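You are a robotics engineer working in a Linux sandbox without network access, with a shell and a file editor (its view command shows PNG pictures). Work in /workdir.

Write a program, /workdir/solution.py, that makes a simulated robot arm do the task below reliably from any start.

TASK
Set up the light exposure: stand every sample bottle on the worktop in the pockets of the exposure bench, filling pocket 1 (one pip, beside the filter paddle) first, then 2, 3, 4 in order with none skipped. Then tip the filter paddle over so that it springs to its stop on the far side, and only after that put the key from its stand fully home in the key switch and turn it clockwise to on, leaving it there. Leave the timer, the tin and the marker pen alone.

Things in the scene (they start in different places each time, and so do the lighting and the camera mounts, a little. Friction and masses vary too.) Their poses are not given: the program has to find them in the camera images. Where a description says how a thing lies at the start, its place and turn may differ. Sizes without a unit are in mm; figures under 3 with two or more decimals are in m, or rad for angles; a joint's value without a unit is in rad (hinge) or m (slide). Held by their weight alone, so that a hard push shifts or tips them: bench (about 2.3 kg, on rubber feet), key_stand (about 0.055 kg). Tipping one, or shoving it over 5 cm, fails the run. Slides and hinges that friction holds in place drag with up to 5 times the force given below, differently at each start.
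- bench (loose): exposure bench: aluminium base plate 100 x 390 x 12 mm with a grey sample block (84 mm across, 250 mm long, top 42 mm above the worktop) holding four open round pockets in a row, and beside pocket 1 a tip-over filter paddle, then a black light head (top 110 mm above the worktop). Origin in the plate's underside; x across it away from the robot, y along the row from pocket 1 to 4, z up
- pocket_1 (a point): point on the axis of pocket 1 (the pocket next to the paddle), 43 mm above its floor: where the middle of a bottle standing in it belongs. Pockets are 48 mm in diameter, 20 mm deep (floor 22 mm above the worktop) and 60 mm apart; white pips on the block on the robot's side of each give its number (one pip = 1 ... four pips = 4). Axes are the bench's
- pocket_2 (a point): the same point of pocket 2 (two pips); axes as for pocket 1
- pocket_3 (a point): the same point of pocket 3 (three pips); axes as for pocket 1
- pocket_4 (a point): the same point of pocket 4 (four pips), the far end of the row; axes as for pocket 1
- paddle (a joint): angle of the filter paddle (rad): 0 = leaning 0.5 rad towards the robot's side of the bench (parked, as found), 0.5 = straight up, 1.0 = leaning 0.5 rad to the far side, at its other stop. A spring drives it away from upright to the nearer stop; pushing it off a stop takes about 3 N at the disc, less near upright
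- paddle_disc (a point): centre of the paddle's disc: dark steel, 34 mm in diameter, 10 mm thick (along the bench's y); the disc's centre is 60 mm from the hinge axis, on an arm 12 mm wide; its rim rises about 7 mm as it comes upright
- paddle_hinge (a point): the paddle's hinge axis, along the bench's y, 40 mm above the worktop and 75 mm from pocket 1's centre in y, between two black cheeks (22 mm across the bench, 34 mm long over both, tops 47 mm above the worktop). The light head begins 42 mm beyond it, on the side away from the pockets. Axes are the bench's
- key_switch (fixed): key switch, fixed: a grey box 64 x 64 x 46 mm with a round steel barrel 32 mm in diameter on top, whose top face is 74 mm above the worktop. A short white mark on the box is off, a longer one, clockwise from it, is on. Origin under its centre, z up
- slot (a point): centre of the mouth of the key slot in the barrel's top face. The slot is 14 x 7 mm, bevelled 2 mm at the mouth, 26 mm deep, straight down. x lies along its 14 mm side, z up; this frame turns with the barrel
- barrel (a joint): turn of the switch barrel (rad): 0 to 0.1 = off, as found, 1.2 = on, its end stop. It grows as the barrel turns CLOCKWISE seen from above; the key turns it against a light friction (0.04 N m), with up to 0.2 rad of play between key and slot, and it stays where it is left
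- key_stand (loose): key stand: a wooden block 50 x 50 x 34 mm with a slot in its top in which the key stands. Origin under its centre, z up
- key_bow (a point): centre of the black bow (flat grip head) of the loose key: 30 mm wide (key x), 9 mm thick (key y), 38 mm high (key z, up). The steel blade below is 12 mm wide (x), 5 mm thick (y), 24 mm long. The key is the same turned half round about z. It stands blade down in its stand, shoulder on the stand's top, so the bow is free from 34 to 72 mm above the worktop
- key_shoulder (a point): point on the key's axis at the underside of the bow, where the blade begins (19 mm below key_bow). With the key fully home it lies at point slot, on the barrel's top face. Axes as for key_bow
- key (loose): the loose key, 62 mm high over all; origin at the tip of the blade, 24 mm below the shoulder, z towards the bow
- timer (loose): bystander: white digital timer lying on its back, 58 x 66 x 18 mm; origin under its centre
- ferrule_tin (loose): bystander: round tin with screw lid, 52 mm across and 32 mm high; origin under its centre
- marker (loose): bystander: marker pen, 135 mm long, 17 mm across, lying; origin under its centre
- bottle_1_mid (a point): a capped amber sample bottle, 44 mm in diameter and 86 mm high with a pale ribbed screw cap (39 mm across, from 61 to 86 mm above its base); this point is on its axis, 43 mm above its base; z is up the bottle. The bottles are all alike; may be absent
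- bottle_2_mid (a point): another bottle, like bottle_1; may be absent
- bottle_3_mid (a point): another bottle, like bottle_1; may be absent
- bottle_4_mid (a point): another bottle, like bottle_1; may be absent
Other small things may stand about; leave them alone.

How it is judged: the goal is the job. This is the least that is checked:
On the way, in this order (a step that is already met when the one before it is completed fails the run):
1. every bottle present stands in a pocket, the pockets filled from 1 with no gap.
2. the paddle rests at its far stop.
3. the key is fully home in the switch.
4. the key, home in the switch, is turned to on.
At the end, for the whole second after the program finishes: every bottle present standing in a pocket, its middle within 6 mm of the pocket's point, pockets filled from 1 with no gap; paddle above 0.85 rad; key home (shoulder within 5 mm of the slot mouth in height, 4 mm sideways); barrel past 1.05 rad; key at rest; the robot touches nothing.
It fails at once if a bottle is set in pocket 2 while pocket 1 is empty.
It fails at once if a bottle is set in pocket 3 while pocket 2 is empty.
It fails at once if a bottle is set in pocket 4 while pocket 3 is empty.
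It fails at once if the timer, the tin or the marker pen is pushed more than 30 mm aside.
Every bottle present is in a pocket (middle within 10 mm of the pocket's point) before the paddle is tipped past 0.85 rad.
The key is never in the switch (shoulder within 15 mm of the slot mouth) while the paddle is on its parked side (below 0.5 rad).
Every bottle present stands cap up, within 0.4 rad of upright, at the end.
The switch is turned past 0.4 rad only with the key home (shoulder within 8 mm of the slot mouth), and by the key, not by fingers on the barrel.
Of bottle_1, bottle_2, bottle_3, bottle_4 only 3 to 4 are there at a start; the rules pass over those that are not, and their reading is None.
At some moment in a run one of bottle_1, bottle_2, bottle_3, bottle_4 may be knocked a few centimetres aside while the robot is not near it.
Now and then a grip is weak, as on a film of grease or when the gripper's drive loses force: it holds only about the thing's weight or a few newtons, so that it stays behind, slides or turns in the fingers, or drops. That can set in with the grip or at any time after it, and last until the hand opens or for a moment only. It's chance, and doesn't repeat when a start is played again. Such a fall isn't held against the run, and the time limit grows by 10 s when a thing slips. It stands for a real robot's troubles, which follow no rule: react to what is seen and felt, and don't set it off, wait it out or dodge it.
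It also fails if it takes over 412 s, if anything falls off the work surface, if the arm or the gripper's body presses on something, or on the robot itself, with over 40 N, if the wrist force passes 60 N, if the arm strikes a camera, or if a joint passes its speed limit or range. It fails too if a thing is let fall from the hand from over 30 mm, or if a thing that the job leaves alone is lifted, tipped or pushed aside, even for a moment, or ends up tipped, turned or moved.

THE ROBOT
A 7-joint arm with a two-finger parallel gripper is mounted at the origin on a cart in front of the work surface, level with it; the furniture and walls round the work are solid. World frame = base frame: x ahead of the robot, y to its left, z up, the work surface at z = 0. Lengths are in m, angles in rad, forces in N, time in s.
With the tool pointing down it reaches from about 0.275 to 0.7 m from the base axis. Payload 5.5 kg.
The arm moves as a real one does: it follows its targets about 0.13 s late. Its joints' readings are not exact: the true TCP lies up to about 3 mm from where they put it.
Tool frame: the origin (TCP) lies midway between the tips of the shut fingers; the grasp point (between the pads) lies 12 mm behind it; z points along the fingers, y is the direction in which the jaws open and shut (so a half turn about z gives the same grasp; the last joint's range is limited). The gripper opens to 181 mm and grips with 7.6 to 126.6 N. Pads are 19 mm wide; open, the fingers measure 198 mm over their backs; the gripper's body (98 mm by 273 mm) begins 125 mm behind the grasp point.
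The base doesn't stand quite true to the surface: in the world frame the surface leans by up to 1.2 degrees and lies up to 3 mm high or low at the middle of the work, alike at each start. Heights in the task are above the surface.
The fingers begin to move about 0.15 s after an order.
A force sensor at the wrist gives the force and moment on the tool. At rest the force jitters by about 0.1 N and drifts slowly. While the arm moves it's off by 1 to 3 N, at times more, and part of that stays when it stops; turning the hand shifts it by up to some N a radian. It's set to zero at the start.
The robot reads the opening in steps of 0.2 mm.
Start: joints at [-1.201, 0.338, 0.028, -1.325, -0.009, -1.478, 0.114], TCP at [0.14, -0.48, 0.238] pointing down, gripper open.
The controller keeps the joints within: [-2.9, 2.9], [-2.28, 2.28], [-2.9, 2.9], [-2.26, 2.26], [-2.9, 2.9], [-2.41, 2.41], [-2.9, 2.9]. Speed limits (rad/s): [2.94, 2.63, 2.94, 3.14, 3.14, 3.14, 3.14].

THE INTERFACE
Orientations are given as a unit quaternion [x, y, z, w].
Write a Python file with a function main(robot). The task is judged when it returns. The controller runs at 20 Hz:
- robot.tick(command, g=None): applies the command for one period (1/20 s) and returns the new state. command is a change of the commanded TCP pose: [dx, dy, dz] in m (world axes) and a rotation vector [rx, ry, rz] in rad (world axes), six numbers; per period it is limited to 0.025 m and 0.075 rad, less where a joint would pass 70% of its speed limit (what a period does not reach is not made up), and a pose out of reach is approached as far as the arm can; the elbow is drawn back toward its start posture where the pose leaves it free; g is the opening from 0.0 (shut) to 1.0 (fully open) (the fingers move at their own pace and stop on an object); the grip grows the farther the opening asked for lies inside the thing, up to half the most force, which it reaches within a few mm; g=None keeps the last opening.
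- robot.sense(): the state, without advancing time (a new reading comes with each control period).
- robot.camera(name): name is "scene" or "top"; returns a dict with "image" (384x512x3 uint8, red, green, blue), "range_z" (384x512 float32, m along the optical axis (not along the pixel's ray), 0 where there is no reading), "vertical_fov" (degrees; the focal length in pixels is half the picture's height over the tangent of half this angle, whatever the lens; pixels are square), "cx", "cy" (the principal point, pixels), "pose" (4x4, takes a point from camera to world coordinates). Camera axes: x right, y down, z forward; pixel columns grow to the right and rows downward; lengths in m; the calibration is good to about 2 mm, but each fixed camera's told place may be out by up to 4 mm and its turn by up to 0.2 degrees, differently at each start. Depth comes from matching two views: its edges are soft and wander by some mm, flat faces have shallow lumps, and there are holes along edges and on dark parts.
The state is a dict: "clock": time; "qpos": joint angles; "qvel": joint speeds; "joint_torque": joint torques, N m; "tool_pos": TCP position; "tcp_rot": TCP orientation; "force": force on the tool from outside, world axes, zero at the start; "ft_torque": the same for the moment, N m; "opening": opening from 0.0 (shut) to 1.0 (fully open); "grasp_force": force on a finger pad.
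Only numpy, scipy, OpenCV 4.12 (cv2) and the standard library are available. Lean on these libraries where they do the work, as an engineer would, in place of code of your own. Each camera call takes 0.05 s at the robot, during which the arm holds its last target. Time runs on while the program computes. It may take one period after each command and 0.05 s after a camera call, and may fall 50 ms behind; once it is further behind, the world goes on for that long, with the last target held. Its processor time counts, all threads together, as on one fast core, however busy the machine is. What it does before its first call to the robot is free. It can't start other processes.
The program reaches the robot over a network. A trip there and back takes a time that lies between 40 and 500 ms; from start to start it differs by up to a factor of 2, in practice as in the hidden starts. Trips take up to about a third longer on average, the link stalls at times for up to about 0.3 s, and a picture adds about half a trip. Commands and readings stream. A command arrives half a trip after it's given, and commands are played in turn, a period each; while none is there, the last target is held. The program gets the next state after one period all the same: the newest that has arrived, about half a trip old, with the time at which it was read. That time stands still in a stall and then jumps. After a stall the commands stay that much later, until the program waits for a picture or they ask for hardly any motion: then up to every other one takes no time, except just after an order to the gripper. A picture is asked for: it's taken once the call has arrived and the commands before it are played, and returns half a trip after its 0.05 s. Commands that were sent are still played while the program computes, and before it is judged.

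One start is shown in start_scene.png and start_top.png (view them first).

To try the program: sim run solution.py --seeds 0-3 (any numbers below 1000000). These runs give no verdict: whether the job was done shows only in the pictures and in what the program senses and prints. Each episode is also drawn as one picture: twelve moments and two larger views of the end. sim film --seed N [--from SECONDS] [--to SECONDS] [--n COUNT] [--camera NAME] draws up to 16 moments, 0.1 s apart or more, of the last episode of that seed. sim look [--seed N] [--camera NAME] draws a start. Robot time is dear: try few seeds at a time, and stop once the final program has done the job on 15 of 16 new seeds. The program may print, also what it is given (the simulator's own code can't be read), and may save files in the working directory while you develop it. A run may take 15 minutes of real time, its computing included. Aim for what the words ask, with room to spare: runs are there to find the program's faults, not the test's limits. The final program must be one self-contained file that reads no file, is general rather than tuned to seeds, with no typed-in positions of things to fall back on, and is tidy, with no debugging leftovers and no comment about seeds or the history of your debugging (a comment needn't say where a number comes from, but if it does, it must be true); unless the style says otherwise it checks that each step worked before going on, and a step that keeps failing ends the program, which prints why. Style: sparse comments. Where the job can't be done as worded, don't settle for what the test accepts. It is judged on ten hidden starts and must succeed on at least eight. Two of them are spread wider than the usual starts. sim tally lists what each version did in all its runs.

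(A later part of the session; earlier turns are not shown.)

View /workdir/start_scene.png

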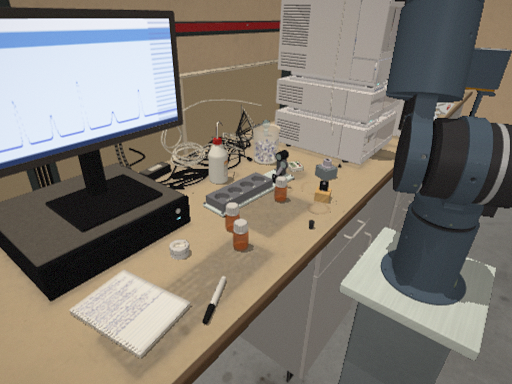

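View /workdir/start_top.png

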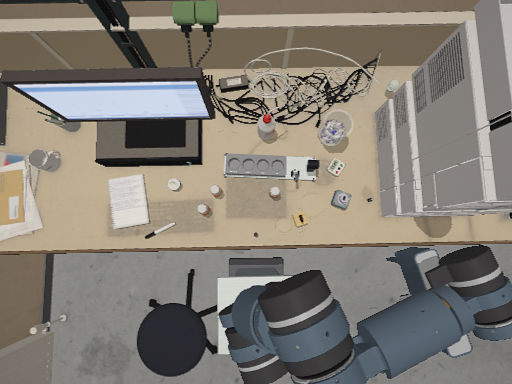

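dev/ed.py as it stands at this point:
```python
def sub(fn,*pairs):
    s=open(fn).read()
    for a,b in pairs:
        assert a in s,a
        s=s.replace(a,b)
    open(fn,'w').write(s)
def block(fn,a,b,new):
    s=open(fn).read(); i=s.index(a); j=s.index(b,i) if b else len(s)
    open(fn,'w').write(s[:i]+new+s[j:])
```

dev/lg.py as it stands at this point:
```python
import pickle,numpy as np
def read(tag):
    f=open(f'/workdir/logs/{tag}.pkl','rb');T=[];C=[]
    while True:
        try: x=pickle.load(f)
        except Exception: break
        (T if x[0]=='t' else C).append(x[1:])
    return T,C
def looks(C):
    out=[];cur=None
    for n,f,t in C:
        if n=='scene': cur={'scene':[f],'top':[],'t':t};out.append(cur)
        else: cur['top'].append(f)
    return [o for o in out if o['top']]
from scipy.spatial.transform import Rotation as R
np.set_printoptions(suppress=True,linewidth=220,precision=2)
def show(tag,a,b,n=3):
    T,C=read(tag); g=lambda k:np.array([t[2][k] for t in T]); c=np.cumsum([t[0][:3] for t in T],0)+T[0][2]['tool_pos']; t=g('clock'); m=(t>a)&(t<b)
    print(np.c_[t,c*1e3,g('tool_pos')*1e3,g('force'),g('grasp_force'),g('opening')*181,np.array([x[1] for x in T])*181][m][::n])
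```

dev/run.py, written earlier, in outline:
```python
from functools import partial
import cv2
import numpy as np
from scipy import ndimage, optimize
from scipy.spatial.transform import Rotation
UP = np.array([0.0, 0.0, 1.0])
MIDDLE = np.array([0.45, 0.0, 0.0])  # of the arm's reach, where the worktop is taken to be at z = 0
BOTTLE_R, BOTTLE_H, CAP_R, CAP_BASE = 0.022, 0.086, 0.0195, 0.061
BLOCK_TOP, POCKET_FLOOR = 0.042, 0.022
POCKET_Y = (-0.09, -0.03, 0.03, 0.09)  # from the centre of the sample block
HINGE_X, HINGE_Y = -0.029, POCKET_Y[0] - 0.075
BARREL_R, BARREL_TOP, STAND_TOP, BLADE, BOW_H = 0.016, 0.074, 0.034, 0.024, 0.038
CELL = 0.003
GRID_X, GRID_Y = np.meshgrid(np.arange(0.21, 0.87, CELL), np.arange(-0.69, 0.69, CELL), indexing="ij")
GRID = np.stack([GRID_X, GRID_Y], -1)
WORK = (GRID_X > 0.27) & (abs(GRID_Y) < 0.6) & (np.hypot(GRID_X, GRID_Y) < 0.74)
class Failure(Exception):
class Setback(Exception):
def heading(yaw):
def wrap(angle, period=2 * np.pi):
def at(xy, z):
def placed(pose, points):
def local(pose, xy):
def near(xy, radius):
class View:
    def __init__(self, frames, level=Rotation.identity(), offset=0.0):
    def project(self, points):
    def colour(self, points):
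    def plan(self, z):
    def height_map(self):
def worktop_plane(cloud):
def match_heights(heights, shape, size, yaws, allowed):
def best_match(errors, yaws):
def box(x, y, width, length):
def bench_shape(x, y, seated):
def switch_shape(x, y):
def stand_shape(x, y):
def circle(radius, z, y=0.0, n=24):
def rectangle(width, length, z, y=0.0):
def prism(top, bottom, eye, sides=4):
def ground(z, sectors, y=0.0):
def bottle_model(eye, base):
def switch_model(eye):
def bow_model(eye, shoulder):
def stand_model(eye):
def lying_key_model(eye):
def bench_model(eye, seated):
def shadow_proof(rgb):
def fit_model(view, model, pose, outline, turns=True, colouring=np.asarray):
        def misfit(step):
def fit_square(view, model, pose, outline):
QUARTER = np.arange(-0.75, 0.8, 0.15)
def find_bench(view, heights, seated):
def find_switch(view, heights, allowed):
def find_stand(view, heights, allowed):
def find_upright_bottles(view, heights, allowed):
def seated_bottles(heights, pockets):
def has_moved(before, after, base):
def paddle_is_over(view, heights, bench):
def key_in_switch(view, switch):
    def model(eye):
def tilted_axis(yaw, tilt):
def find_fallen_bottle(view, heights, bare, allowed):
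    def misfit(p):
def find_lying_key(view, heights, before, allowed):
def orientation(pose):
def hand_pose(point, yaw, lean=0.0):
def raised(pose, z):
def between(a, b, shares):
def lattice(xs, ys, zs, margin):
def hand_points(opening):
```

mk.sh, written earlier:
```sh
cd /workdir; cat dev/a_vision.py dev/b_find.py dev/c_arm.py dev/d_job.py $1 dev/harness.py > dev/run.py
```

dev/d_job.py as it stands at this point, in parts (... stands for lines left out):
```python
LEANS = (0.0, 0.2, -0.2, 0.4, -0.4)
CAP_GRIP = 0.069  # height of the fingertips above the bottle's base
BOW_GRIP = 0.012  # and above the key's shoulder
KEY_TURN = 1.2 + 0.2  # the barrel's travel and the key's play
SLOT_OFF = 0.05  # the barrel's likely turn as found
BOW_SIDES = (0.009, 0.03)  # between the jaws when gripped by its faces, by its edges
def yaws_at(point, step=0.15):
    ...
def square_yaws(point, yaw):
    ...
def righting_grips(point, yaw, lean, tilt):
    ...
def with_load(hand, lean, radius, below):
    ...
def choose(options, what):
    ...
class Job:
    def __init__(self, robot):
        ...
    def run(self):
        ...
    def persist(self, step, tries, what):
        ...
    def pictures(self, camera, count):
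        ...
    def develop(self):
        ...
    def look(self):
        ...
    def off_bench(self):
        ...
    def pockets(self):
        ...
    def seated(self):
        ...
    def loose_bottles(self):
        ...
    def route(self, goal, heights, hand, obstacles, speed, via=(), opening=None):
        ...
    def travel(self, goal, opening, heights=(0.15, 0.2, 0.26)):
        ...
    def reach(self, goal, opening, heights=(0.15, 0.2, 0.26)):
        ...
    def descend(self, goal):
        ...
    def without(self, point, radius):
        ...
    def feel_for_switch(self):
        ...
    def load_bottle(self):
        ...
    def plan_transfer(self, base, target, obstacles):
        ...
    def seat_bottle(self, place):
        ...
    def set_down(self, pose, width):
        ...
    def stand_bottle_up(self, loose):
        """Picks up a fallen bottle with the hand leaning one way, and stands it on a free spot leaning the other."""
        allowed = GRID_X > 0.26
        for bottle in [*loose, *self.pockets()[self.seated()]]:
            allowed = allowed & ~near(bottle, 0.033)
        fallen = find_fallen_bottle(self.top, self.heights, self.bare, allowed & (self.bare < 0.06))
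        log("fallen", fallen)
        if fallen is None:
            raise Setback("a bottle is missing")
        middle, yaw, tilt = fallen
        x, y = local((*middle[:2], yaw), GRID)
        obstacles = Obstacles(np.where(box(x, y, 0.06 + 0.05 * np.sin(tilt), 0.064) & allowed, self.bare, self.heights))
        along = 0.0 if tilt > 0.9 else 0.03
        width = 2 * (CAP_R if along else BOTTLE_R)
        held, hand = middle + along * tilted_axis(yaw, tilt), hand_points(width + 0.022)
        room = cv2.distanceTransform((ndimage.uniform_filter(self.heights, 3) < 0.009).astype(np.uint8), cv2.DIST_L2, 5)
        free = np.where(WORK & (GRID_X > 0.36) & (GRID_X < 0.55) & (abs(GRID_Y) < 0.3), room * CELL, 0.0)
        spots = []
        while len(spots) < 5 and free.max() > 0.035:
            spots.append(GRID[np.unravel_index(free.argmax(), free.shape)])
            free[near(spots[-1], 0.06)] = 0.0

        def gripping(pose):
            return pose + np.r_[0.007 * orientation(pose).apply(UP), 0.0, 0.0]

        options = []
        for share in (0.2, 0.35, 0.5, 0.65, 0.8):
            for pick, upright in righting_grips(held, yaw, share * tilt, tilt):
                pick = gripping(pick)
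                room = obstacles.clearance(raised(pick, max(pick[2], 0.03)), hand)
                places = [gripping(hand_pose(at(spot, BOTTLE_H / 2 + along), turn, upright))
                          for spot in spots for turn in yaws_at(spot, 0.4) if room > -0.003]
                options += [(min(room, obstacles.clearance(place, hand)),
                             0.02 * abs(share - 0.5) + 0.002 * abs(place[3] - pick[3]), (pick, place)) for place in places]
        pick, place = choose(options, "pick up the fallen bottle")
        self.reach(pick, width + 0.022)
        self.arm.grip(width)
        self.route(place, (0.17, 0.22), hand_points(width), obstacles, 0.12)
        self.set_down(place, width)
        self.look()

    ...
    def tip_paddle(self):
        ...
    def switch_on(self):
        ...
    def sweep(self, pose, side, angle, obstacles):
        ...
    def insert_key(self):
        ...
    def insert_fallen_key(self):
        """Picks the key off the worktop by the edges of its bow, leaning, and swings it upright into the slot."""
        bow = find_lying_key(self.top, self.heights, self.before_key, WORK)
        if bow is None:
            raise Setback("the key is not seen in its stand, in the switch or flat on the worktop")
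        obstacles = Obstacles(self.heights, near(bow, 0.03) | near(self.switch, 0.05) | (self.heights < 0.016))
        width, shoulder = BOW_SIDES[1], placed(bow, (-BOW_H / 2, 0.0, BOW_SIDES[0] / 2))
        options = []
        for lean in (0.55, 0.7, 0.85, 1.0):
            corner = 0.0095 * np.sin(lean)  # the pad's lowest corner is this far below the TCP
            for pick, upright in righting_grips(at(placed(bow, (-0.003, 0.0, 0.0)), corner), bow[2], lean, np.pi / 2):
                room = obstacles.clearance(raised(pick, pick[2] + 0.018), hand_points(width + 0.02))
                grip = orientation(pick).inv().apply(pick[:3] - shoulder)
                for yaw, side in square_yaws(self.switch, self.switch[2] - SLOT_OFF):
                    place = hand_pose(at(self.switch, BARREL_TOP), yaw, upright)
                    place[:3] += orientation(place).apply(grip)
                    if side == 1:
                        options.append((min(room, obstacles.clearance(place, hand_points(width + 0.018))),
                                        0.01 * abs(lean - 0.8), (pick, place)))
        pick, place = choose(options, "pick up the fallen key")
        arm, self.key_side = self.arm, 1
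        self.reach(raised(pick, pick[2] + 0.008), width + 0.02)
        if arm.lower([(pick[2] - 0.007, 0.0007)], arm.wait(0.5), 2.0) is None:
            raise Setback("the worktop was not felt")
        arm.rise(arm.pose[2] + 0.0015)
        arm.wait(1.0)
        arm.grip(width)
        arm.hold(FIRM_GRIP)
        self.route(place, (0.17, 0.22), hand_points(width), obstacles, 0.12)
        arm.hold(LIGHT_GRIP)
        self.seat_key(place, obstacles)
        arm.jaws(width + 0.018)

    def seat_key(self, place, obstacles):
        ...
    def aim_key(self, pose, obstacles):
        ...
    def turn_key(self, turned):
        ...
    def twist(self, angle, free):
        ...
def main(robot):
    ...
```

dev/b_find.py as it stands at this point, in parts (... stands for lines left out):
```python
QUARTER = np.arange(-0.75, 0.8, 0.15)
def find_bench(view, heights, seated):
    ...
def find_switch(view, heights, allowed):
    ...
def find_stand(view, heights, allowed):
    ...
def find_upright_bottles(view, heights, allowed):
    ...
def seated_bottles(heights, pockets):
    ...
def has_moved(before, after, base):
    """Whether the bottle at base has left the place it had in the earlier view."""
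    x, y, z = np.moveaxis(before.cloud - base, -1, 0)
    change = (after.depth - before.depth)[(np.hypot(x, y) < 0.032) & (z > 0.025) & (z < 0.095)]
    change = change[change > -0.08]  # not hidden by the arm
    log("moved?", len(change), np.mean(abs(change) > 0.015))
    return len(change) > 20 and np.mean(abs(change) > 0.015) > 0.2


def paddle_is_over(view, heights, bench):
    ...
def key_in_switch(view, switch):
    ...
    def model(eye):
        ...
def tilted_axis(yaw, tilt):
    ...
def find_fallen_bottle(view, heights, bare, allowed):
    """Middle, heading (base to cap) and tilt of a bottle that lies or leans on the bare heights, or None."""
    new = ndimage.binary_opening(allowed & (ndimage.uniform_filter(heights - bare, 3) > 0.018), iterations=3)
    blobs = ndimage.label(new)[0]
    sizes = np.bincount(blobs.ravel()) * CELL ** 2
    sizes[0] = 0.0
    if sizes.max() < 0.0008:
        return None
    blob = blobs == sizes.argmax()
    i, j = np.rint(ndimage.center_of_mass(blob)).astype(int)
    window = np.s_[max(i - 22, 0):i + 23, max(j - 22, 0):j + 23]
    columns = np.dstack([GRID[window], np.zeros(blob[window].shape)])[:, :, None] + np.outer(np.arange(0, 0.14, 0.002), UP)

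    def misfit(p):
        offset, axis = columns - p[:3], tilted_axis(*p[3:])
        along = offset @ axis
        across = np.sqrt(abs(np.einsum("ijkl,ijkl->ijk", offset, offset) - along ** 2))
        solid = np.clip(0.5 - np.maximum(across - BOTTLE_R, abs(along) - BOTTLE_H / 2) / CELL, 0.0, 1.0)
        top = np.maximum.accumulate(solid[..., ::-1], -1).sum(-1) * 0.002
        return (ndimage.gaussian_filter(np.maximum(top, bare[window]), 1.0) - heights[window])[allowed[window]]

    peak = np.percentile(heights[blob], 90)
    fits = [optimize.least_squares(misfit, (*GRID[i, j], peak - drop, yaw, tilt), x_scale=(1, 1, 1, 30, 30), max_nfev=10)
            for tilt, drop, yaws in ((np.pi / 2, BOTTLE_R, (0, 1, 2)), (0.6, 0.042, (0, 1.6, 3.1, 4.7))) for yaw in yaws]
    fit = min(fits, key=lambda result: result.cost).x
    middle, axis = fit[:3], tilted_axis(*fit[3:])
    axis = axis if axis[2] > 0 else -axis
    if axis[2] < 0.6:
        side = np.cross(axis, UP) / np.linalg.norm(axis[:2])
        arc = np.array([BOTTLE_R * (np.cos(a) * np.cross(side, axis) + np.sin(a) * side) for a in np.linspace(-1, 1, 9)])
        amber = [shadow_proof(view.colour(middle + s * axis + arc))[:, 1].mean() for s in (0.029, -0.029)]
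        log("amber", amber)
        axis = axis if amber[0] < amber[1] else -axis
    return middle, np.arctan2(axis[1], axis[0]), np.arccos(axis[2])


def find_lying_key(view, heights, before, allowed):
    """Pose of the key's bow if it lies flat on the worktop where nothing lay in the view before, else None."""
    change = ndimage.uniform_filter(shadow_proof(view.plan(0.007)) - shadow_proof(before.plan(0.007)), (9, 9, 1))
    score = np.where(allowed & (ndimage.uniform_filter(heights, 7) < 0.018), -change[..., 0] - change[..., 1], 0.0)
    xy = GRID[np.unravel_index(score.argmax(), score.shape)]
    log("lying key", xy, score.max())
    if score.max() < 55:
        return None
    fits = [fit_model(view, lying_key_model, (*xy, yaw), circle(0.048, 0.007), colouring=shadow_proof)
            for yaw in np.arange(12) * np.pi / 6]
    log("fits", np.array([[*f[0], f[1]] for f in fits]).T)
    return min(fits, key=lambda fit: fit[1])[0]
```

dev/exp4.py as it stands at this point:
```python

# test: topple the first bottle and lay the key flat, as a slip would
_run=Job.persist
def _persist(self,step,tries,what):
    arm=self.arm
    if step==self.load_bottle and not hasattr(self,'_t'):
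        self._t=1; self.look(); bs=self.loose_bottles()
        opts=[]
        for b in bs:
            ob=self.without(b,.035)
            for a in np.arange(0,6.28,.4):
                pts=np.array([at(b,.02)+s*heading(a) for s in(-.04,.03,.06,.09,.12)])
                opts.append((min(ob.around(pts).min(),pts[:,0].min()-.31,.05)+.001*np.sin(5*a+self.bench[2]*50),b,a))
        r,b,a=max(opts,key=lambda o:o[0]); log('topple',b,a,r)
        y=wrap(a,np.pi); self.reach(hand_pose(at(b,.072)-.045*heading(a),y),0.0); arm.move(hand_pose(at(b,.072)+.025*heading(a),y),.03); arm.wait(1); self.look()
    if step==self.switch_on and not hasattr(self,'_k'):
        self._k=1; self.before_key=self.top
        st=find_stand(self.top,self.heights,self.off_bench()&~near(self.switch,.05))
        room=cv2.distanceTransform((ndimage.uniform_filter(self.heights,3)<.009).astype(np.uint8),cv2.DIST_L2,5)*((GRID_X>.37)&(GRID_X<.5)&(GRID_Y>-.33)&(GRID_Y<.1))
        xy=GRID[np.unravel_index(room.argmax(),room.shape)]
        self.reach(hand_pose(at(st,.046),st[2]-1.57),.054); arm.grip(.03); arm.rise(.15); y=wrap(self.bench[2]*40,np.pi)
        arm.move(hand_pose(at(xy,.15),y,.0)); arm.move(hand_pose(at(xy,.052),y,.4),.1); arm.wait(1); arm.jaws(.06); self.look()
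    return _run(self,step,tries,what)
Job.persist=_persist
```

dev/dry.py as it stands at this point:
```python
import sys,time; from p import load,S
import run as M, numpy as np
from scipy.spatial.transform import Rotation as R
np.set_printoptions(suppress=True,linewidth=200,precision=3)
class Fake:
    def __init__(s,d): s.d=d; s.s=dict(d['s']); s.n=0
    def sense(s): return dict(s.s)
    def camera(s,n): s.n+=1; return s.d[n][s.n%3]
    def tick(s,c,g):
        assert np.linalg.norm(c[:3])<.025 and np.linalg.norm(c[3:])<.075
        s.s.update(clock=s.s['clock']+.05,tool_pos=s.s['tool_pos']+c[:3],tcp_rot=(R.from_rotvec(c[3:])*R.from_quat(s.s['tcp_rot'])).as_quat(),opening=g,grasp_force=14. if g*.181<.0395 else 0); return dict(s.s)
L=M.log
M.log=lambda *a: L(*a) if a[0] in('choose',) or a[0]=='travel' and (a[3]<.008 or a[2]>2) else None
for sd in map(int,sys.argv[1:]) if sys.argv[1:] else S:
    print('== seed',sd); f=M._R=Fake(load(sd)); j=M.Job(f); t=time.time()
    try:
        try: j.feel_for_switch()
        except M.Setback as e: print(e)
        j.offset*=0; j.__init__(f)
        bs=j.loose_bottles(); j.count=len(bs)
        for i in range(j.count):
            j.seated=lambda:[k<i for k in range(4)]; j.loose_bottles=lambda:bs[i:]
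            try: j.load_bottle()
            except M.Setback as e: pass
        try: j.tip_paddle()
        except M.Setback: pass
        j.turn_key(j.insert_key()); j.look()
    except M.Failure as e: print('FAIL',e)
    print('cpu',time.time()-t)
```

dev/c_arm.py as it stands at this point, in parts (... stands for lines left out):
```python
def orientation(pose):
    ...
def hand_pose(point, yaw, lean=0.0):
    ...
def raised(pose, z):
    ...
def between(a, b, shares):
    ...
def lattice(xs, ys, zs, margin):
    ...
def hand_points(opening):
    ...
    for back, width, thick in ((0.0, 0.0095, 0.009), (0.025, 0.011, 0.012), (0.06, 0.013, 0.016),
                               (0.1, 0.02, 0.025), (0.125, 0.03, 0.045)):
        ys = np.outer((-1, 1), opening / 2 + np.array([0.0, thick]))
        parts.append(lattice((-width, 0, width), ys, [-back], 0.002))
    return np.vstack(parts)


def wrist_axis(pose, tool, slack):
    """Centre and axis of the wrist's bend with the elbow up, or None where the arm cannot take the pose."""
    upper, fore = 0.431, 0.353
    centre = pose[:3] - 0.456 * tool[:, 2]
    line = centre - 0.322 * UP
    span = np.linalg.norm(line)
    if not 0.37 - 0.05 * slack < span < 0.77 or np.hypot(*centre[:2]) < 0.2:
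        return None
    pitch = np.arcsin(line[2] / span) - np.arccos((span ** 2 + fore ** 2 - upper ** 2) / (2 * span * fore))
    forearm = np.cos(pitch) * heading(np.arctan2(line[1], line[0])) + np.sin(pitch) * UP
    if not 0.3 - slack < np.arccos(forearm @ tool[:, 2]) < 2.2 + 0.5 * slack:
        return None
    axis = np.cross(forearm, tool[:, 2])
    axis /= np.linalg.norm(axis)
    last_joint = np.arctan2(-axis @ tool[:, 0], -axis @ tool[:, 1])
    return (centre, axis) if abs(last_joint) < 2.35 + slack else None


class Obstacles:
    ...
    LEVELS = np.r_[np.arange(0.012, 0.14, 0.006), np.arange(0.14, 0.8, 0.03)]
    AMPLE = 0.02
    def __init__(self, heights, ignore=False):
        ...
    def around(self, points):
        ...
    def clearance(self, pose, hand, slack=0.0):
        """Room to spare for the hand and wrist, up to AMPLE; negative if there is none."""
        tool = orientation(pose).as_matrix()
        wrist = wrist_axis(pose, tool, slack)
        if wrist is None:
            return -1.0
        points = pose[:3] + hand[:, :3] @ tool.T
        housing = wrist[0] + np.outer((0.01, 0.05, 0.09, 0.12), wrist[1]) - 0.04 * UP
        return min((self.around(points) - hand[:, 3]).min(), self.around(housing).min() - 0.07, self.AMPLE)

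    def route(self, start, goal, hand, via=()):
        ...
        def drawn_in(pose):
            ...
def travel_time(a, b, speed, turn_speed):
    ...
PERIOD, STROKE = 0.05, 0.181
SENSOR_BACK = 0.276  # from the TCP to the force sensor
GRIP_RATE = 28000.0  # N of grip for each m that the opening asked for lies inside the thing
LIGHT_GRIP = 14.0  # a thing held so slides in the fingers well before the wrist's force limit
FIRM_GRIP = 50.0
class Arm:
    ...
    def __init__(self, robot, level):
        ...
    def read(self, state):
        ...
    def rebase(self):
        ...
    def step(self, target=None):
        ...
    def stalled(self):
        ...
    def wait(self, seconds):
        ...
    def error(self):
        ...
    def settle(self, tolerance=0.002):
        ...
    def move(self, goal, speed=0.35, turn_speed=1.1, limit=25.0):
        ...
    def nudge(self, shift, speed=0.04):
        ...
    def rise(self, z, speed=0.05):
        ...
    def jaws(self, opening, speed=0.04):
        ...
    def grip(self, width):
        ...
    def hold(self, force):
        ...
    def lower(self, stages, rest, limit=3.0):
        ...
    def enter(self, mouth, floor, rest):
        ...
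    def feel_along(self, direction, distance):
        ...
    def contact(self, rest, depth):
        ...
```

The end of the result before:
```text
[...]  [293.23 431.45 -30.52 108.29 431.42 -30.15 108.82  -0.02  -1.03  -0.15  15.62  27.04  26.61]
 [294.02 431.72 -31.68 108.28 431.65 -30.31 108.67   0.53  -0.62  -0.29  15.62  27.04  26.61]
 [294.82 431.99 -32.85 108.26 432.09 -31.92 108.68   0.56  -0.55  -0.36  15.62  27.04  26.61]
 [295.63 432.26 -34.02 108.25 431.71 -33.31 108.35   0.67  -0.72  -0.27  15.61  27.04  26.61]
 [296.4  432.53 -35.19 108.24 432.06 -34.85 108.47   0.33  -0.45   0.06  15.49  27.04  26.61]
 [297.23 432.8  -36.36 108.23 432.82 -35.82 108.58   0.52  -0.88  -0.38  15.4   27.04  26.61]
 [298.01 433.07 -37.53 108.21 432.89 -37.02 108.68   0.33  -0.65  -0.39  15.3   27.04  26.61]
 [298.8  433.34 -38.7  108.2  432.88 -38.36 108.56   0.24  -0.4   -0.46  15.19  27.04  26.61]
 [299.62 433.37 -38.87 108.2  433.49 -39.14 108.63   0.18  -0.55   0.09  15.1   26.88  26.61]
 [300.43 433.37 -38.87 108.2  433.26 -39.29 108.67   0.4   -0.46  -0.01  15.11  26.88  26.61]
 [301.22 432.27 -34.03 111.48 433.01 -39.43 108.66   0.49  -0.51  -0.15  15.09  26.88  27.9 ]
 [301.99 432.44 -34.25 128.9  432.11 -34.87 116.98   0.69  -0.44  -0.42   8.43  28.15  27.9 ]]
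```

```bash
cd /workdir; python3 - <<'E'
import sys; sys.path.insert(0,'dev')
from ed import *
sub('dev/d_job.py',("        obstacles = Obstacles(self.heights, near(bow, 0.03) | near(self.switch, 0.05) | (self.heights < 0.016))\n",
"        around_key, obstacles = Obstacles(self.heights, self.heights < 0.018), self.without(self.switch, 0.05)\n"),
("obstacles.clearance(raised(pick, pick[2] + 0.018), hand_points(width + 0.02))","around_key.clearance(pick, hand_points(width + 0.02))"),
("(0.55, 0.7, 0.85, 1.0)","(0.25, 0.4, 0.55, 0.7, 0.85)"),("0.01 * abs(lean - 0.8)","0.01 * abs(lean - 0.6)"),
("obstacles.clearance(raised(pick, max(pick[2], 0.03)), hand)","obstacles.clearance(pick, hand)"),
("obstacles = Obstacles(np.where(box(x, y, 0.06 + 0.05 * np.sin(tilt), 0.064) & allowed, self.bare, self.heights))",
"others = np.where(box(x, y, 0.06 + 0.05 * np.sin(tilt), 0.064) & allowed, self.bare, self.heights)\n        obstacles = Obstacles(others)"),
("self.reach(raised(pick, pick[2] + 0.008), width + 0.02)","self.reach(raised(pick, pick[2] + 0.016), width + 0.02)\n        arm.move(raised(pick, pick[2] + 0.007), 0.01)"))
sub('dev/b_find.py',("""    log("moved?", len(change), np.mean(abs(change) > 0.015))\n""",""),("score.max() < 55","score.max() < 35"),('    log("fits", np.array([[*f[0], f[1]] for f in fits]).T)\n',''))
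sub('dev/exp4.py',("""y=wrap(a,np.pi); self.reach(hand_pose(at(b,.072)-.045*heading(a),y),0.0); arm.move(hand_pose(at(b,.072)+.025*heading(a),y),.03); arm.wait(1); self.look()""",
"""y=wrap(a,np.pi); sg=np.sign(np.cos(a-y)); self.reach(hand_pose(at(b,.069),y),.06); arm.grip(.039); arm.hold(50); arm.rise(.09); arm.move(hand_pose(at(b,.074)+.03*heading(a),y,.75*sg),.05); arm.wait(1); arm.jaws(.07); self.look()"""))
sub('dev/dry.py',("j.turn_key(j.insert_key())","j.insert_key(); j.turn_key(.05)"))
E
sh dev/mk.sh dev/exp4.py; sim run dev/run.py --seeds 7,10 2>&1 | grep -v 'moved?\|travel\|   bottle \[\|choose move a b\|grip 0.038'
```

```text
seed 7: ran (294.02 s, 7.11 s of it while the program computed)
  peaks (forces smoothed over 0.04 s; joint_speed as a share of its limit): {'wrist_N': 26.74, 'joint_speed': 0.38}
  printed:
    LOG b503c7
       3.7 bench [0.5695 0.1722 0.3119] switch [ 0.388  -0.271   0.2658] slope [-0.002   0.0083]
       3.8 choose feel the barrel 0.02 0.0026 (array([ 0.388 , -0.271 ,  0.066 , -1.3597,  0.    ]), array([ 0.388 , -0.271 ,  0.066 , -2.8597,  0.    ]))
      31.4 offset [-1.0732 -0.5393  0.    ]
      37.1 topple [0.4717 0.0832 0.    ] 4.8 0.0509
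      59.9 amber [np.float32(172.603), np.float32(7.430529)]
      59.9 fallen (array([0.4759, 0.0297, 0.0181]), np.float64(-1.499033669678341), np.float64(1.711707960074936))
      59.9 choose pick up the fallen bottle 0.0035 0.0063 (array([ 0.4758,  0.032 ,  0.0115,  1.6426, -0.3423]), array([0.3734, 0.0623, 0.0416, 1.7834, 1.3694]))
      70.6 grip 0.0433 11.3659 0.043
     122.6 bottle touch 0.7088 [ 0.0057 -0.4643  0.7088  0.279  -0.8185]
     158.8 bottle touch 0.5911 [ 0.0337 -0.2796  0.5911 -0.1575 -1.0414]
     196.2 bottle touch 0.4452 [-0.0623 -0.1059  0.4452 -0.3416 -0.5693]
     235.4 bottle touch 0.6211 [-0.0913 -0.1649  0.6211  0.07   -0.6536]
     244.9 bench [0.5686 0.1716 0.3134]
     244.9 choose tip the paddle 0.02 0.0011 0.3134
     263.9 paddle 0.0041 0.0853 0.3544
     274.6 grip 0.0299 13.9195 0.0296
     291.9 key in switch [ 0.0021 -0.0112  0.0409] [0.989  1.1495]
     292.1 stand None
     292.1 lying key [ 0.462 -0.096] 87.6922
    Stopped: there is no room for the hand to pick up the fallen key
seed 10: stopped at 52.43 s: the arm or the gripper's body pressed on something with over 40 N (arm wrist1 on monitor_c0) (52.43 s, 2.12 s of it while the program computed)
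  peaks (forces smoothed over 0.04 s; joint_speed as a share of its limit): {'wrist_N': 8.91, 'joint_speed': 0.28}
  printed:
    LOG b9e98a
       4.1 bench [ 0.653  -0.0067 -0.171 ] switch [ 0.437  -0.0571  0.2765] slope [-0.004   0.0099]
       4.2 choose feel the barrel 0.02 0.0026 (array([ 0.437 , -0.0571,  0.066 , -1.3299,  0.    ]), array([ 0.437 , -0.0571,  0.066 ,  0.1701,  0.    ]))
      33.5 offset [ 0.6752 -1.1684  0.    ]
      40.6 topple [ 0.4525 -0.17    0.    ] 0.8 0.0397
seed 7 drawn, picture: /workdir/pics/film_33_7.png
seed 10 drawn, picture: /workdir/pics/film_33_10.png
2 run
```

```bash
cd /workdir; python3 - <<'E'
import sys; sys.path.insert(0,'dev')
from ed import *
sub('dev/c_arm.py',('"""Centre and axis of the wrist\'s bend with the elbow up, or None where the arm cannot take the pose."""','"""Points inside the wrist and forearm with the elbow up, or None where the arm cannot take the pose."""'),
("def wrist_axis","def wrist_points"),("wrist = wrist_axis","wrist = wrist_points"),
("    return (centre, axis) if abs(last_joint) < 2.35 + slack else None","""    if abs(last_joint) > 2.35 + slack:
        return None
    return centre + np.array([(0.01, 0), (0.05, 0), (0.09, 0), (0.12, 0), (0.06, -0.08), (0.06, -0.16)]) @ (axis, forearm)"""),
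("""        housing = wrist[0] + np.outer((0.01, 0.05, 0.09, 0.12), wrist[1]) - 0.04 * UP
        return min((self.around(points) - hand[:, 3]).min(), self.around(housing).min() - 0.07, self.AMPLE)""",
"""        above_worktop = min(points[hand[:, 2] < -0.05, 2].min() - 0.01, wrist[:, 2].min() - 0.09)
        return min((self.around(points) - hand[:, 3]).min(), self.around(wrist - 0.05 * UP).min() - 0.07,
                   above_worktop, self.AMPLE)"""))
sub('dev/b_find.py',("    axis = axis if axis[2] > 0 else -axis\n","""    axis = axis if axis[2] > 0 else -axis
    if axis[2] < 0.25 and middle[2] < BOTTLE_R + 0.005:
        middle, axis = at(middle, BOTTLE_R), heading(np.arctan2(axis[1], axis[0]))
"""))
E
sh dev/mk.sh; cd dev; cat > t5.py <<'E'
from lg import *
import run as M
from run import *
M.log=print
T,C=read('b503c7');L=looks(C);v=View(L[-1]['top']);H=v.height_map();b=np.array([.462,-.096,-.21]);sw=np.array([.387,-.2715,.266])
o=Obstacles(H,H<.018);o2=Obstacles(H,near(sw,.05));h=hand_points(.05)
for lean in(.25,.4,.55,.7,.85):
    for pick,up in righting_grips(at(b,.0095*np.sin(lean)),b[2],lean,np.pi/2):
        T_=orientation(pick).as_matrix();pts=pick[:3]+h[:,:3]@T_.T;a=o.around(pts)-h[:,3]
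        print(pick,o.clearance(pick,h),pts[a.argmin()],[(round(y,2),o2.clearance(hand_pose(at(sw,.09),y,up),h)) for y,s in square_yaws(sw,sw[2]) if s])
T,C=read('b503c7');L=looks(C);v0=View(L[1]['top']);v=View(L[2]['top']);H=v.height_map()
cv2.imwrite('m.png',cv2.resize(np.hstack([l['top'][0]['image'][130:250,180:380,::-1] for l in(L[2],L[-1])]),None,fx=4,fy=4,interpolation=2))
E
python3 t5.py
```

View /workdir/dev/m.png

```text
[ 0.46 -0.1   0.   -0.21  0.25] 0.02 [ 0.54 -0.04  0.12] [(np.float64(-1.3), -1.0), (np.float64(1.84), -1.0)]
[ 0.46 -0.1   0.   -0.21  0.4 ] 0.02 [0.57 0.02 0.12] [(np.float64(-1.3), -1.0), (np.float64(1.84), -1.0)]
[ 0.46 -0.1   0.   -0.21  0.55] 0.02 [ 0.58 -0.04  0.11] [(np.float64(-1.3), -1.0), (np.float64(1.84), -1.0)]
[ 0.46 -0.1   0.01 -0.21  0.7 ] 0.016672098785638807 [ 0.6  -0.02  0.09] [(np.float64(-1.3), -1.0), (np.float64(1.84), -1.0)]
[ 0.46 -0.1   0.01 -0.21  0.85] -1.0 [0.62 0.01 0.07] [(np.float64(-1.3), -1.0), (np.float64(1.84), -1.0)]
```

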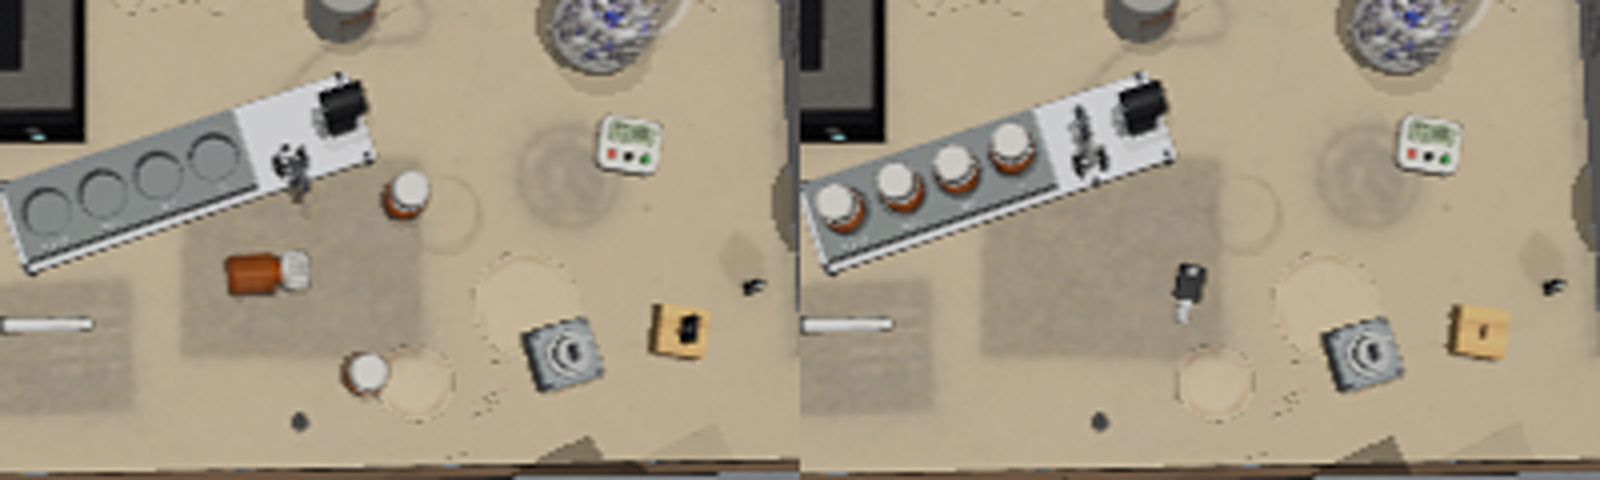

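```bash
cd /workdir; sed -i 's/(0.25, 0.4, 0.55, 0.7, 0.85)/(0.35, 0.5, 0.65, 0.8, 0.95, 1.1)/' dev/d_job.py; python3 - <<'E'
s=open('dev/exp4.py').read()
s=s.replace("if step==self.load_bottle and not hasattr(self,'_t'):","if step in(self.load_bottle,self.tip_paddle):\n        self.count=0; return\n    if 0:").replace("self._k=1; self.before_key","self._k=1; self.look(); self.before_key")
open('dev/exp5.py','w').write(s)
E
sh dev/mk.sh dev/exp5.py; sim run dev/run.py --seeds 10,25 2>&1 | grep -v 'moved?\|travel\|   bottle \[\|choose move a b\|grip 0.038'
```

```text
seed 10: ran (71.65 s, 4.53 s of it while the program computed)
  peaks (forces smoothed over 0.04 s; joint_speed as a share of its limit): {'wrist_N': 8.93, 'joint_speed': 0.38}
  printed:
    LOG b9e98a
       4.7 bench [ 0.653  -0.0067 -0.171 ] switch [ 0.437  -0.0571  0.2765] slope [-0.004   0.0099]
       4.9 choose feel the barrel 0.02 0.0026 (array([ 0.437 , -0.0571,  0.066 , -1.3299,  0.    ]), array([ 0.437 , -0.0571,  0.066 ,  0.1701,  0.    ]))
      34.3 offset [ 0.6418 -1.1141  0.    ]
      52.2 grip 0.0299 13.9218 0.0296
      69.4 key in switch [ 0.0096 -0.0038  1.0125] [1.1335 1.2064]
      69.6 stand None
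      69.6 lying key [0.432 0.09 ] 54.6376
    Stopped: there is no room for the hand to pick up the fallen key
seed 25: ran (70.48 s, 4.62 s of it while the program computed)
  peaks (forces smoothed over 0.04 s; joint_speed as a share of its limit): {'wrist_N': 17.1, 'joint_speed': 0.37}
  printed:
    LOG 68a019
       5.2 bench [0.5839 0.0518 0.3856] switch [ 0.5093 -0.2215  0.2692] slope [-0.0041  0.0077]
       5.4 choose feel the barrel 0.02 0.0026 (array([ 0.5093, -0.2215,  0.066 , -1.3103,  0.    ]), array([ 0.5093, -0.2215,  0.066 ,  0.1897,  0.    ]))
      32.7 offset [3.9596 0.6967 0.    ]
      50.8 grip 0.0299 13.9237 0.0296
      68.2 key in switch [ 0.0045 -0.0078  0.3224] [1.0134 0.9929]
      68.4 stand None
      68.4 lying key [ 0.405 -0.333] 66.0664
    Stopped: there is no room for the hand to pick up the fallen key
seed 10 drawn, picture: /workdir/pics/film_35_10.png
seed 25 drawn, picture: /workdir/pics/film_35_25.png
2 run
```

```bash
cd /workdir/dev; cat > t5.py <<'E'
from lg import *
import run as M
from run import *
M.log=lambda *a:0
for tag,sw in(('b9e98a',(.437,-.057,.2765)),('68a019',(.5093,-.2215,.269)),('b503c7',(.387,-.2715,.266))):
  T,C=read(tag);L=looks(C);v=View(L[-1]['top']);H=v.height_map();sw=np.array(sw);b=find_lying_key(v,H,View(L[-2]['top']),WORK);print(b)
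  o=Obstacles(H,H<.018);o2=Obstacles(H,near(sw,.05));h=hand_points(.05)
  for lean in(.2,.35,.5,.65,.8,.95,1.1,1.25):
    for pick,up in righting_grips(at(b,.0095*np.sin(lean)),b[2],lean,np.pi/2):
        print(pick,round(o.clearance(pick,h),3),round(o.clearance(pick,h,.3),3),[(float(round(y,2)),float(round(o2.clearance(hand_pose(at(sw,.09),y,up),h),3)),float(round(o2.clearance(hand_pose(at(sw,.09),y,up),h,.3),3))) for y,s in square_yaws(sw,sw[2]) if s])
E
python3 t5.py
```

```text
[0.43 0.09 5.54]
[ 0.43  0.09  0.   -0.75  0.2 ] 0.02 0.02 [(-1.29, -1.0, -1.0), (1.85, -1.0, -0.037)]
[ 0.43  0.09  0.    2.4  -0.2 ] -1.0 0.02 [(-1.29, -1.0, -0.037), (1.85, 0.02, 0.02)]
[ 0.43  0.09  0.   -0.75  0.35] 0.02 0.02 [(-1.29, -1.0, -1.0), (1.85, -1.0, -0.02)]
[ 0.43  0.09  0.    2.4  -0.35] -1.0 0.02 [(-1.29, -0.02, -0.02), (1.85, 0.02, 0.02)]
[ 0.43  0.09  0.   -0.75  0.5 ] 0.02 0.02 [(-1.29, -1.0, -1.0), (1.85, -1.0, 0.006)]
[ 0.43  0.09  0.    2.4  -0.5 ] -1.0 0.02 [(-1.29, 0.006, 0.006), (1.85, 0.02, 0.02)]
[ 0.43  0.09  0.01 -0.75  0.65] 0.02 0.02 [(-1.29, -1.0, 0.02), (1.85, -1.0, 0.02)]
[ 0.43  0.09  0.01  2.4  -0.65] -1.0 -1.0 [(-1.29, 0.02, 0.02), (1.85, 0.02, 0.02)]
[ 0.43  0.09  0.01 -0.75  0.8 ] -0.003 -0.003 [(-1.29, -1.0, 0.02), (1.85, -1.0, 0.02)]
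[ 0.43  0.09  0.01  2.4  -0.8 ] -1.0 -1.0 [(-1.29, 0.02, 0.02), (1.85, 0.02, 0.02)]
[ 0.43  0.09  0.01 -0.75  0.95] -0.037 -0.037 [(-1.29, 0.02, 0.02), (1.85, -1.0, 0.02)]
[ 0.43  0.09  0.01  2.4  -0.95] -1.0 -1.0 [(-1.29, 0.02, 0.02), (1.85, 0.02, 0.02)]
[ 0.43  0.09  0.01 -0.75  1.1 ] -0.046 -0.046 [(-1.29, 0.02, 0.02), (1.85, -1.0, 0.02)]
[ 0.43  0.09  0.01  2.4  -1.1 ] -1.0 -0.046 [(-1.29, 0.02, 0.02), (1.85, 0.02, 0.02)]
[ 0.43  0.09  0.01 -0.75  1.25] -1.0 -1.0 [(-1.29, 0.02, 0.02), (1.85, 0.02, 0.02)]
[ 0.43  0.09  0.01  2.4  -1.25] -1.0 -1.0 [(-1.29, 0.02, 0.02), (1.85, 0.02, 0.02)]
[ 0.4  -0.33  6.01]
[ 0.4  -0.33  0.   -0.28  0.2 ] 0.02 0.02 [(-1.3, -1.0, -1.0), (1.84, -1.0, -1.0)]
[ 0.4  -0.33  0.   -0.28  0.35] 0.013 0.013 [(-1.3, -1.0, -1.0), (1.84, -1.0, -1.0)]
[ 0.4  -0.33  0.   -0.28  0.5 ] 0.003 0.003 [(-1.3, -1.0, -1.0), (1.84, -1.0, -1.0)]
[ 0.4  -0.33  0.01 -0.28  0.65] -1.0 -1.0 [(-1.3, -1.0, 0.02), (1.84, -1.0, -1.0)]
[ 0.4  -0.33  0.01 -0.28  0.8 ] -1.0 -1.0 [(-1.3, 0.02, 0.02), (1.84, -1.0, -1.0)]
[ 0.4  -0.33  0.01 -0.28  0.95] -1.0 -1.0 [(-1.3, 0.02, 0.02), (1.84, -1.0, -0.021)]
[ 0.4  -0.33  0.01 -0.28  1.1 ] -1.0 -1.0 [(-1.3, 0.02, 0.02), (1.84, -1.0, 0.02)]
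[ 0.4  -0.33  0.01 -0.28  1.25] -1.0 -1.0 [(-1.3, 0.02, 0.02), (1.84, -1.0, 0.02)]
[ 0.47 -0.1   6.04]
[ 0.47 -0.1   0.   -0.25  0.2 ] 0.02 0.02 [(-1.3, -1.0, -1.0), (1.84, -1.0, -1.0)]
[ 0.47 -0.1   0.   -0.25  0.35] 0.02 0.02 [(-1.3, -1.0, -1.0), (1.84, -1.0, -1.0)]
[ 0.47 -0.1   0.   -0.25  0.5 ] 0.02 0.02 [(-1.3, -1.0, -1.0), (1.84, -1.0, -1.0)]
[ 0.47 -0.1   0.01 -0.25  0.65] 0.012 0.012 [(-1.3, -1.0, -1.0), (1.84, -1.0, -1.0)]
[ 0.47 -0.1   0.01 -0.25  0.8 ] -1.0 -1.0 [(-1.3, -1.0, -1.0), (1.84, -1.0, -1.0)]
[ 0.47 -0.1   0.01 -0.25  0.95] -1.0 -1.0 [(-1.3, -1.0, -1.0), (1.84, -1.0, -1.0)]
[ 0.47 -0.1   0.01 -0.25  1.1 ] -1.0 -1.0 [(-1.3, -0.015, -0.015), (1.84, -1.0, -1.0)]
[ 0.47 -0.1   0.01 -0.25  1.25] -1.0 -1.0 [(-1.3, 0.02, 0.02), (1.84, -1.0, 0.02)]
```

```bash
cd /workdir; python3 - <<'E'
import sys; sys.path.insert(0,'dev')
from ed import *
block('dev/d_job.py',"    def insert_fallen_key","    def seat_key",'''    def insert_fallen_key(self):
        """Picks the key off the worktop by the edges of its bow and raises it by leaning the hand.

        What tilt is left is taken out by pressing the blade against the barrel's side.
        """
        bow = find_lying_key(self.top, self.heights, self.before_key, WORK)
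        if bow is None:
            raise Setback("the key is not seen in its stand, in the switch or flat on the worktop")
        around_key, obstacles = Obstacles(self.heights, self.heights < 0.018), self.without(self.switch, 0.05)
        width, pivot = BOW_SIDES[1], at(bow, BOW_SIDES[0] / 2)
        hand, options = hand_points(width + 0.02), []
        for lean, swing in [(a, a + b) for a in (0.15, 0.3, 0.45, 0.6) for b in (0.3, 0.45, 0.6, 0.75) if a + b > 0.7]:
            tips = placed(bow, (-0.01 * lean, 0.0, 0.0095 * np.sin(lean)))  # a pad's corner is on the worktop
            for pick, raised_lean in righting_grips(tips, bow[2], lean, swing):
                room = around_key.clearance(pick, hand)
                for yaw in (yaw for yaw, side in square_yaws(self.switch, self.switch[2] - SLOT_OFF) if side == 1):
                    place = hand_pose(at(self.switch, BARREL_TOP + BOW_H / 2), yaw, raised_lean)
                    place[:3] += (orientation(place) * orientation(pick).inv()).apply(tips - pivot)
                    outward = np.r_[np.sign(pick[4]) * heading(yaw), 0.0, 0.0]
                    rooms = [obstacles.clearance(place + d * outward, hand) for d in (0.0, 0.06)]
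                    options.append((min(room, *rooms), -0.015 * swing, (pick, place, outward, np.pi / 2 - swing)))
        pick, place, outward, tilt = choose(options, "pick up the fallen key")

        arm, self.key_side = self.arm, 1
        self.reach(raised(pick, pick[2] + 0.02), width + 0.02)
        arm.move(raised(pick, pick[2] + 0.007), 0.008)
        arm.settle()
        if arm.lower([(pick[2] - 0.007, 0.0007)], arm.wait(0.5), 2.0) is None:
            raise Setback("the worktop was not felt")
        log("table", (arm.pose - pick) * 1000)
        arm.rise(arm.pose[2] + 0.001)
        arm.grip(width)
        straight = raised(place, place[2] + BLADE - 0.012) + (BARREL_R + 0.0025) * outward
        beside = straight + (0.008 + (BLADE + BOW_H / 2) * np.sin(tilt)) * outward
        self.route(beside, (0.16, 0.2), hand_points(width), obstacles, 0.14)
        arm.move(beside, 0.06)
        arm.move(straight, 0.012)
        arm.wait(0.5)
        arm.nudge(0.005 * outward[:3])
        arm.rise(place[2] + BLADE + 0.018)
        self.seat_key(place, obstacles)
        arm.jaws(width + 0.018)

''')
E
sh dev/mk.sh dev/exp5.py; sim run dev/run.py --seeds 10,25 2>&1 | grep -v 'moved?\|travel\|   bottle \[\|choose move a b\|grip 0.038'
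```

```text
seed 10: ran (151.36 s, 4.63 s of it while the program computed)
  peaks (forces smoothed over 0.04 s; joint_speed as a share of its limit): {'wrist_N': 32.65, 'joint_speed': 0.38}
  printed:
    LOG b9e98a
       4.9 bench [ 0.653  -0.0067 -0.171 ] switch [ 0.437  -0.0571  0.2765] slope [-0.004   0.0099]
       5.1 choose feel the barrel 0.02 0.0026 (array([ 0.437 , -0.0571,  0.066 , -1.3299,  0.    ]), array([ 0.437 , -0.0571,  0.066 ,  0.1701,  0.    ]))
      34.8 offset [ 0.6386 -1.1595  0.    ]
      52.3 grip 0.0299 13.9235 0.0296
      69.6 key in switch [0.0097 0.0027 1.559 ] [1.1307 1.0498]
      69.8 stand None
      69.8 lying key [0.441 0.093] 55.6151
      70.4 choose pick up the fallen key 0.02 -0.018 (array([ 0.4367,  0.0955,  0.0054, -0.749 ,  0.6   ]), array([ 0.437 , -0.0554,  0.0877, -1.3443, -0.6   ]), array([ 0.2246, -0.9745,  0.    ,  0.    ,  0.    ]), 0.3707963267948966)
      88.2 table [-0.0703 -0.3103  2.6207 -0.2028 -0.9537]
      91.7 grip 0.0297 17.3368 0.0294
     112.1 key touch 24.7403 [ 0.3147 -0.424  24.7403  0.3457 -1.5296] [ 0.6099 -1.0992  3.1995 -0.8223 -0.2946  0.0558]
     119.4 key touch 2.7844 [-0.0058 -0.3229  2.7844 -0.4836 -0.9407] [ 2.1733  0.228   4.311  -0.6367 -0.7752  0.374 ]
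     119.6 home [ 0.1675 -0.6694  2.5998  0.0501 -2.0813] [-0.3252  2.507  12.3755 -1.4612 -0.4278  0.0514]
     120.7 choose turn the key 0.008 -0.048 (array([ 0.4376, -0.0583,  0.086 ,  0.2265,  0.    ]), 0)
     130.8 grip 0.009 10.9773 0.0087
     141.2 twist 1.6 1.2 0 
     [[ 0.    0.05  0.16  0.28  0.4   0.53  0.66  0.77  0.9   1.03  1.13  1.17  1.21  1.25  1.29  1.33  1.37  1.41  1.45  1.49  1.53]
     [ 0.    0.03  0.02  0.2   0.2   0.19  0.13  0.   -0.   -0.   -0.01  0.01  0.01  0.    0.02  0.01  0.01  0.    0.11  0.19  0.35]
     [10.98 10.98 10.98 12.   11.99 11.99 12.01 12.02 12.04 12.05 12.01 14.89 16.4  16.99 16.59 16.24 15.96 15.74 19.49 22.08 27.14]
     [ 2.1   2.56  3.93  4.33  4.5   4.49  4.12  3.81  3.84  3.28  2.88 -3.72 -9.04 -9.41 -8.02 -7.15 -6.95 -6.65 -5.89 -5.06 -5.34]
     [-1.5  -2.09 -1.87 -1.87 -1.53 -1.47 -1.69 -1.56 -1.87 -2.01 -1.08 -3.44 -4.16 -5.1  -5.85 -5.79 -5.51 -5.48 -5.54 -6.62 -6.53]
     [-0.37  0.33 -1.15 -0.43  0.14 -0.05  0.81  0.96  1.39  1.09  1.68 32.02 14.12  6.94  6.3   5.9   5.25  4.72  4.47  3.12  3.08]]
     149.8 key in switch [-0.0008  0.0027  1.7714] [0.382  0.4729]
    Done: bottles in, paddle over, key on.
seed 25: ran (147.63 s, 4.52 s of it while the program computed)
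  peaks (forces smoothed over 0.04 s; joint_speed as a share of its limit): {'wrist_N': 24.98, 'joint_speed': 0.7}
  printed:
    LOG 68a019
       4.6 bench [0.5841 0.0517 0.3839] switch [ 0.5095 -0.2217  0.2295] slope [-0.0042  0.0077]
       4.8 choose feel the barrel 0.02 0.0026 (array([ 0.5095, -0.2217,  0.066 , -1.3104,  0.    ]), array([ 0.5095, -0.2217,  0.066 ,  0.1896,  0.    ]))
      31.7 offset [3.7803 0.8457 0.    ]
      49.4 grip 0.0299 13.9221 0.0296
      66.9 key in switch [ 0.0035 -0.0076  0.1855] [1.0802 0.9895]
      67.1 stand None
      67.1 lying key [ 0.402 -0.336] 67.5984
      67.8 choose pick up the fallen key 0.0143 -0.0135 (array([ 0.4032, -0.335 ,  0.0014, -0.3658,  0.15  ]), array([ 0.5136, -0.2223,  0.0899, -1.3913, -0.75  ]), array([ 0.1786, -0.9839,  0.    ,  0.    ,  0.    ]), 0.6707963267948965)
      83.2 table [ 0.3496 -0.0453  3.6721  0.0758 -1.4035]
      86.6 grip 0.0299 16.8191 0.0296
     112.6 key touch 4.7153 [ 0.2286 -0.529   4.7153 -0.6849 -0.8921] [ 3.3575  4.7936  4.2811  0.2615 -0.9626  0.8742]
     114.1 home [ 0.2871 -0.9313  0.8726 -1.4177 -1.3612] [ 0.633  11.5916 13.6724 -0.3431 -0.6647  0.5666]
     115.3 choose turn the key 0.008 -0.048 (array([ 0.5133, -0.2209,  0.086 ,  0.1795,  0.    ]), 0)
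     121.8 UNSETTLED [ 0.2403  0.7737  0.1751 31.2456 17.7955]
     126.2 grip 0.009 10.9691 0.0087
     136.9 twist 1.6 1.2 2 
     [[ -0.     0.     0.12   0.25   0.37   0.5    0.62   0.75   0.88   0.99   1.11   1.16   1.19   1.24   1.27   1.31   1.35   1.39   1.43   1.47   1.51   1.55]
     [  0.     0.01   0.     0.14   0.14   0.14   0.1    0.01   0.    -0.    -0.     0.     0.02   0.01   0.01   0.01  -0.     0.     0.09   0.19   0.31   0.35]
     [ 10.97  10.97  11.    11.37  11.37  11.29  11.19  11.12  11.1   11.13  11.24  12.22  13.44  13.4   12.92  12.58  12.13  12.24  15.29  18.53  25.02  27.19]
     [  0.55   0.36   0.71   1.35   1.77   1.64   2.17   1.68   1.82   2.59   2.91  -5.21  -8.82  -7.68  -5.3   -3.69   2.42   3.67   3.34   3.74   3.9    4.45]
     [  0.1   -0.34  -0.97  -2.28  -2.83  -2.53  -1.75  -1.28  -0.51   1.03   2.3    1.49   1.35   0.5   -0.76  -1.68  -4.18  -3.92  -3.54  -4.12  -4.16  -2.27]
     [  0.37  -0.1   -0.34  -0.75  -0.84  -0.22   0.91   0.42   1.1    1.43   1.68  24.16  12.35   9.34   6.65   5.6   -6.15  -8.02  -7.21  -7.41  -7.92 -10.61]]
     146.1 key in switch [-0.001   0.0007  1.8496] [0.487  0.3402]
    Done: bottles in, paddle over, key on.
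seed 10 drawn, picture: /workdir/pics/film_37_10.png
seed 25 drawn, picture: /workdir/pics/film_37_25.png
2 run
```

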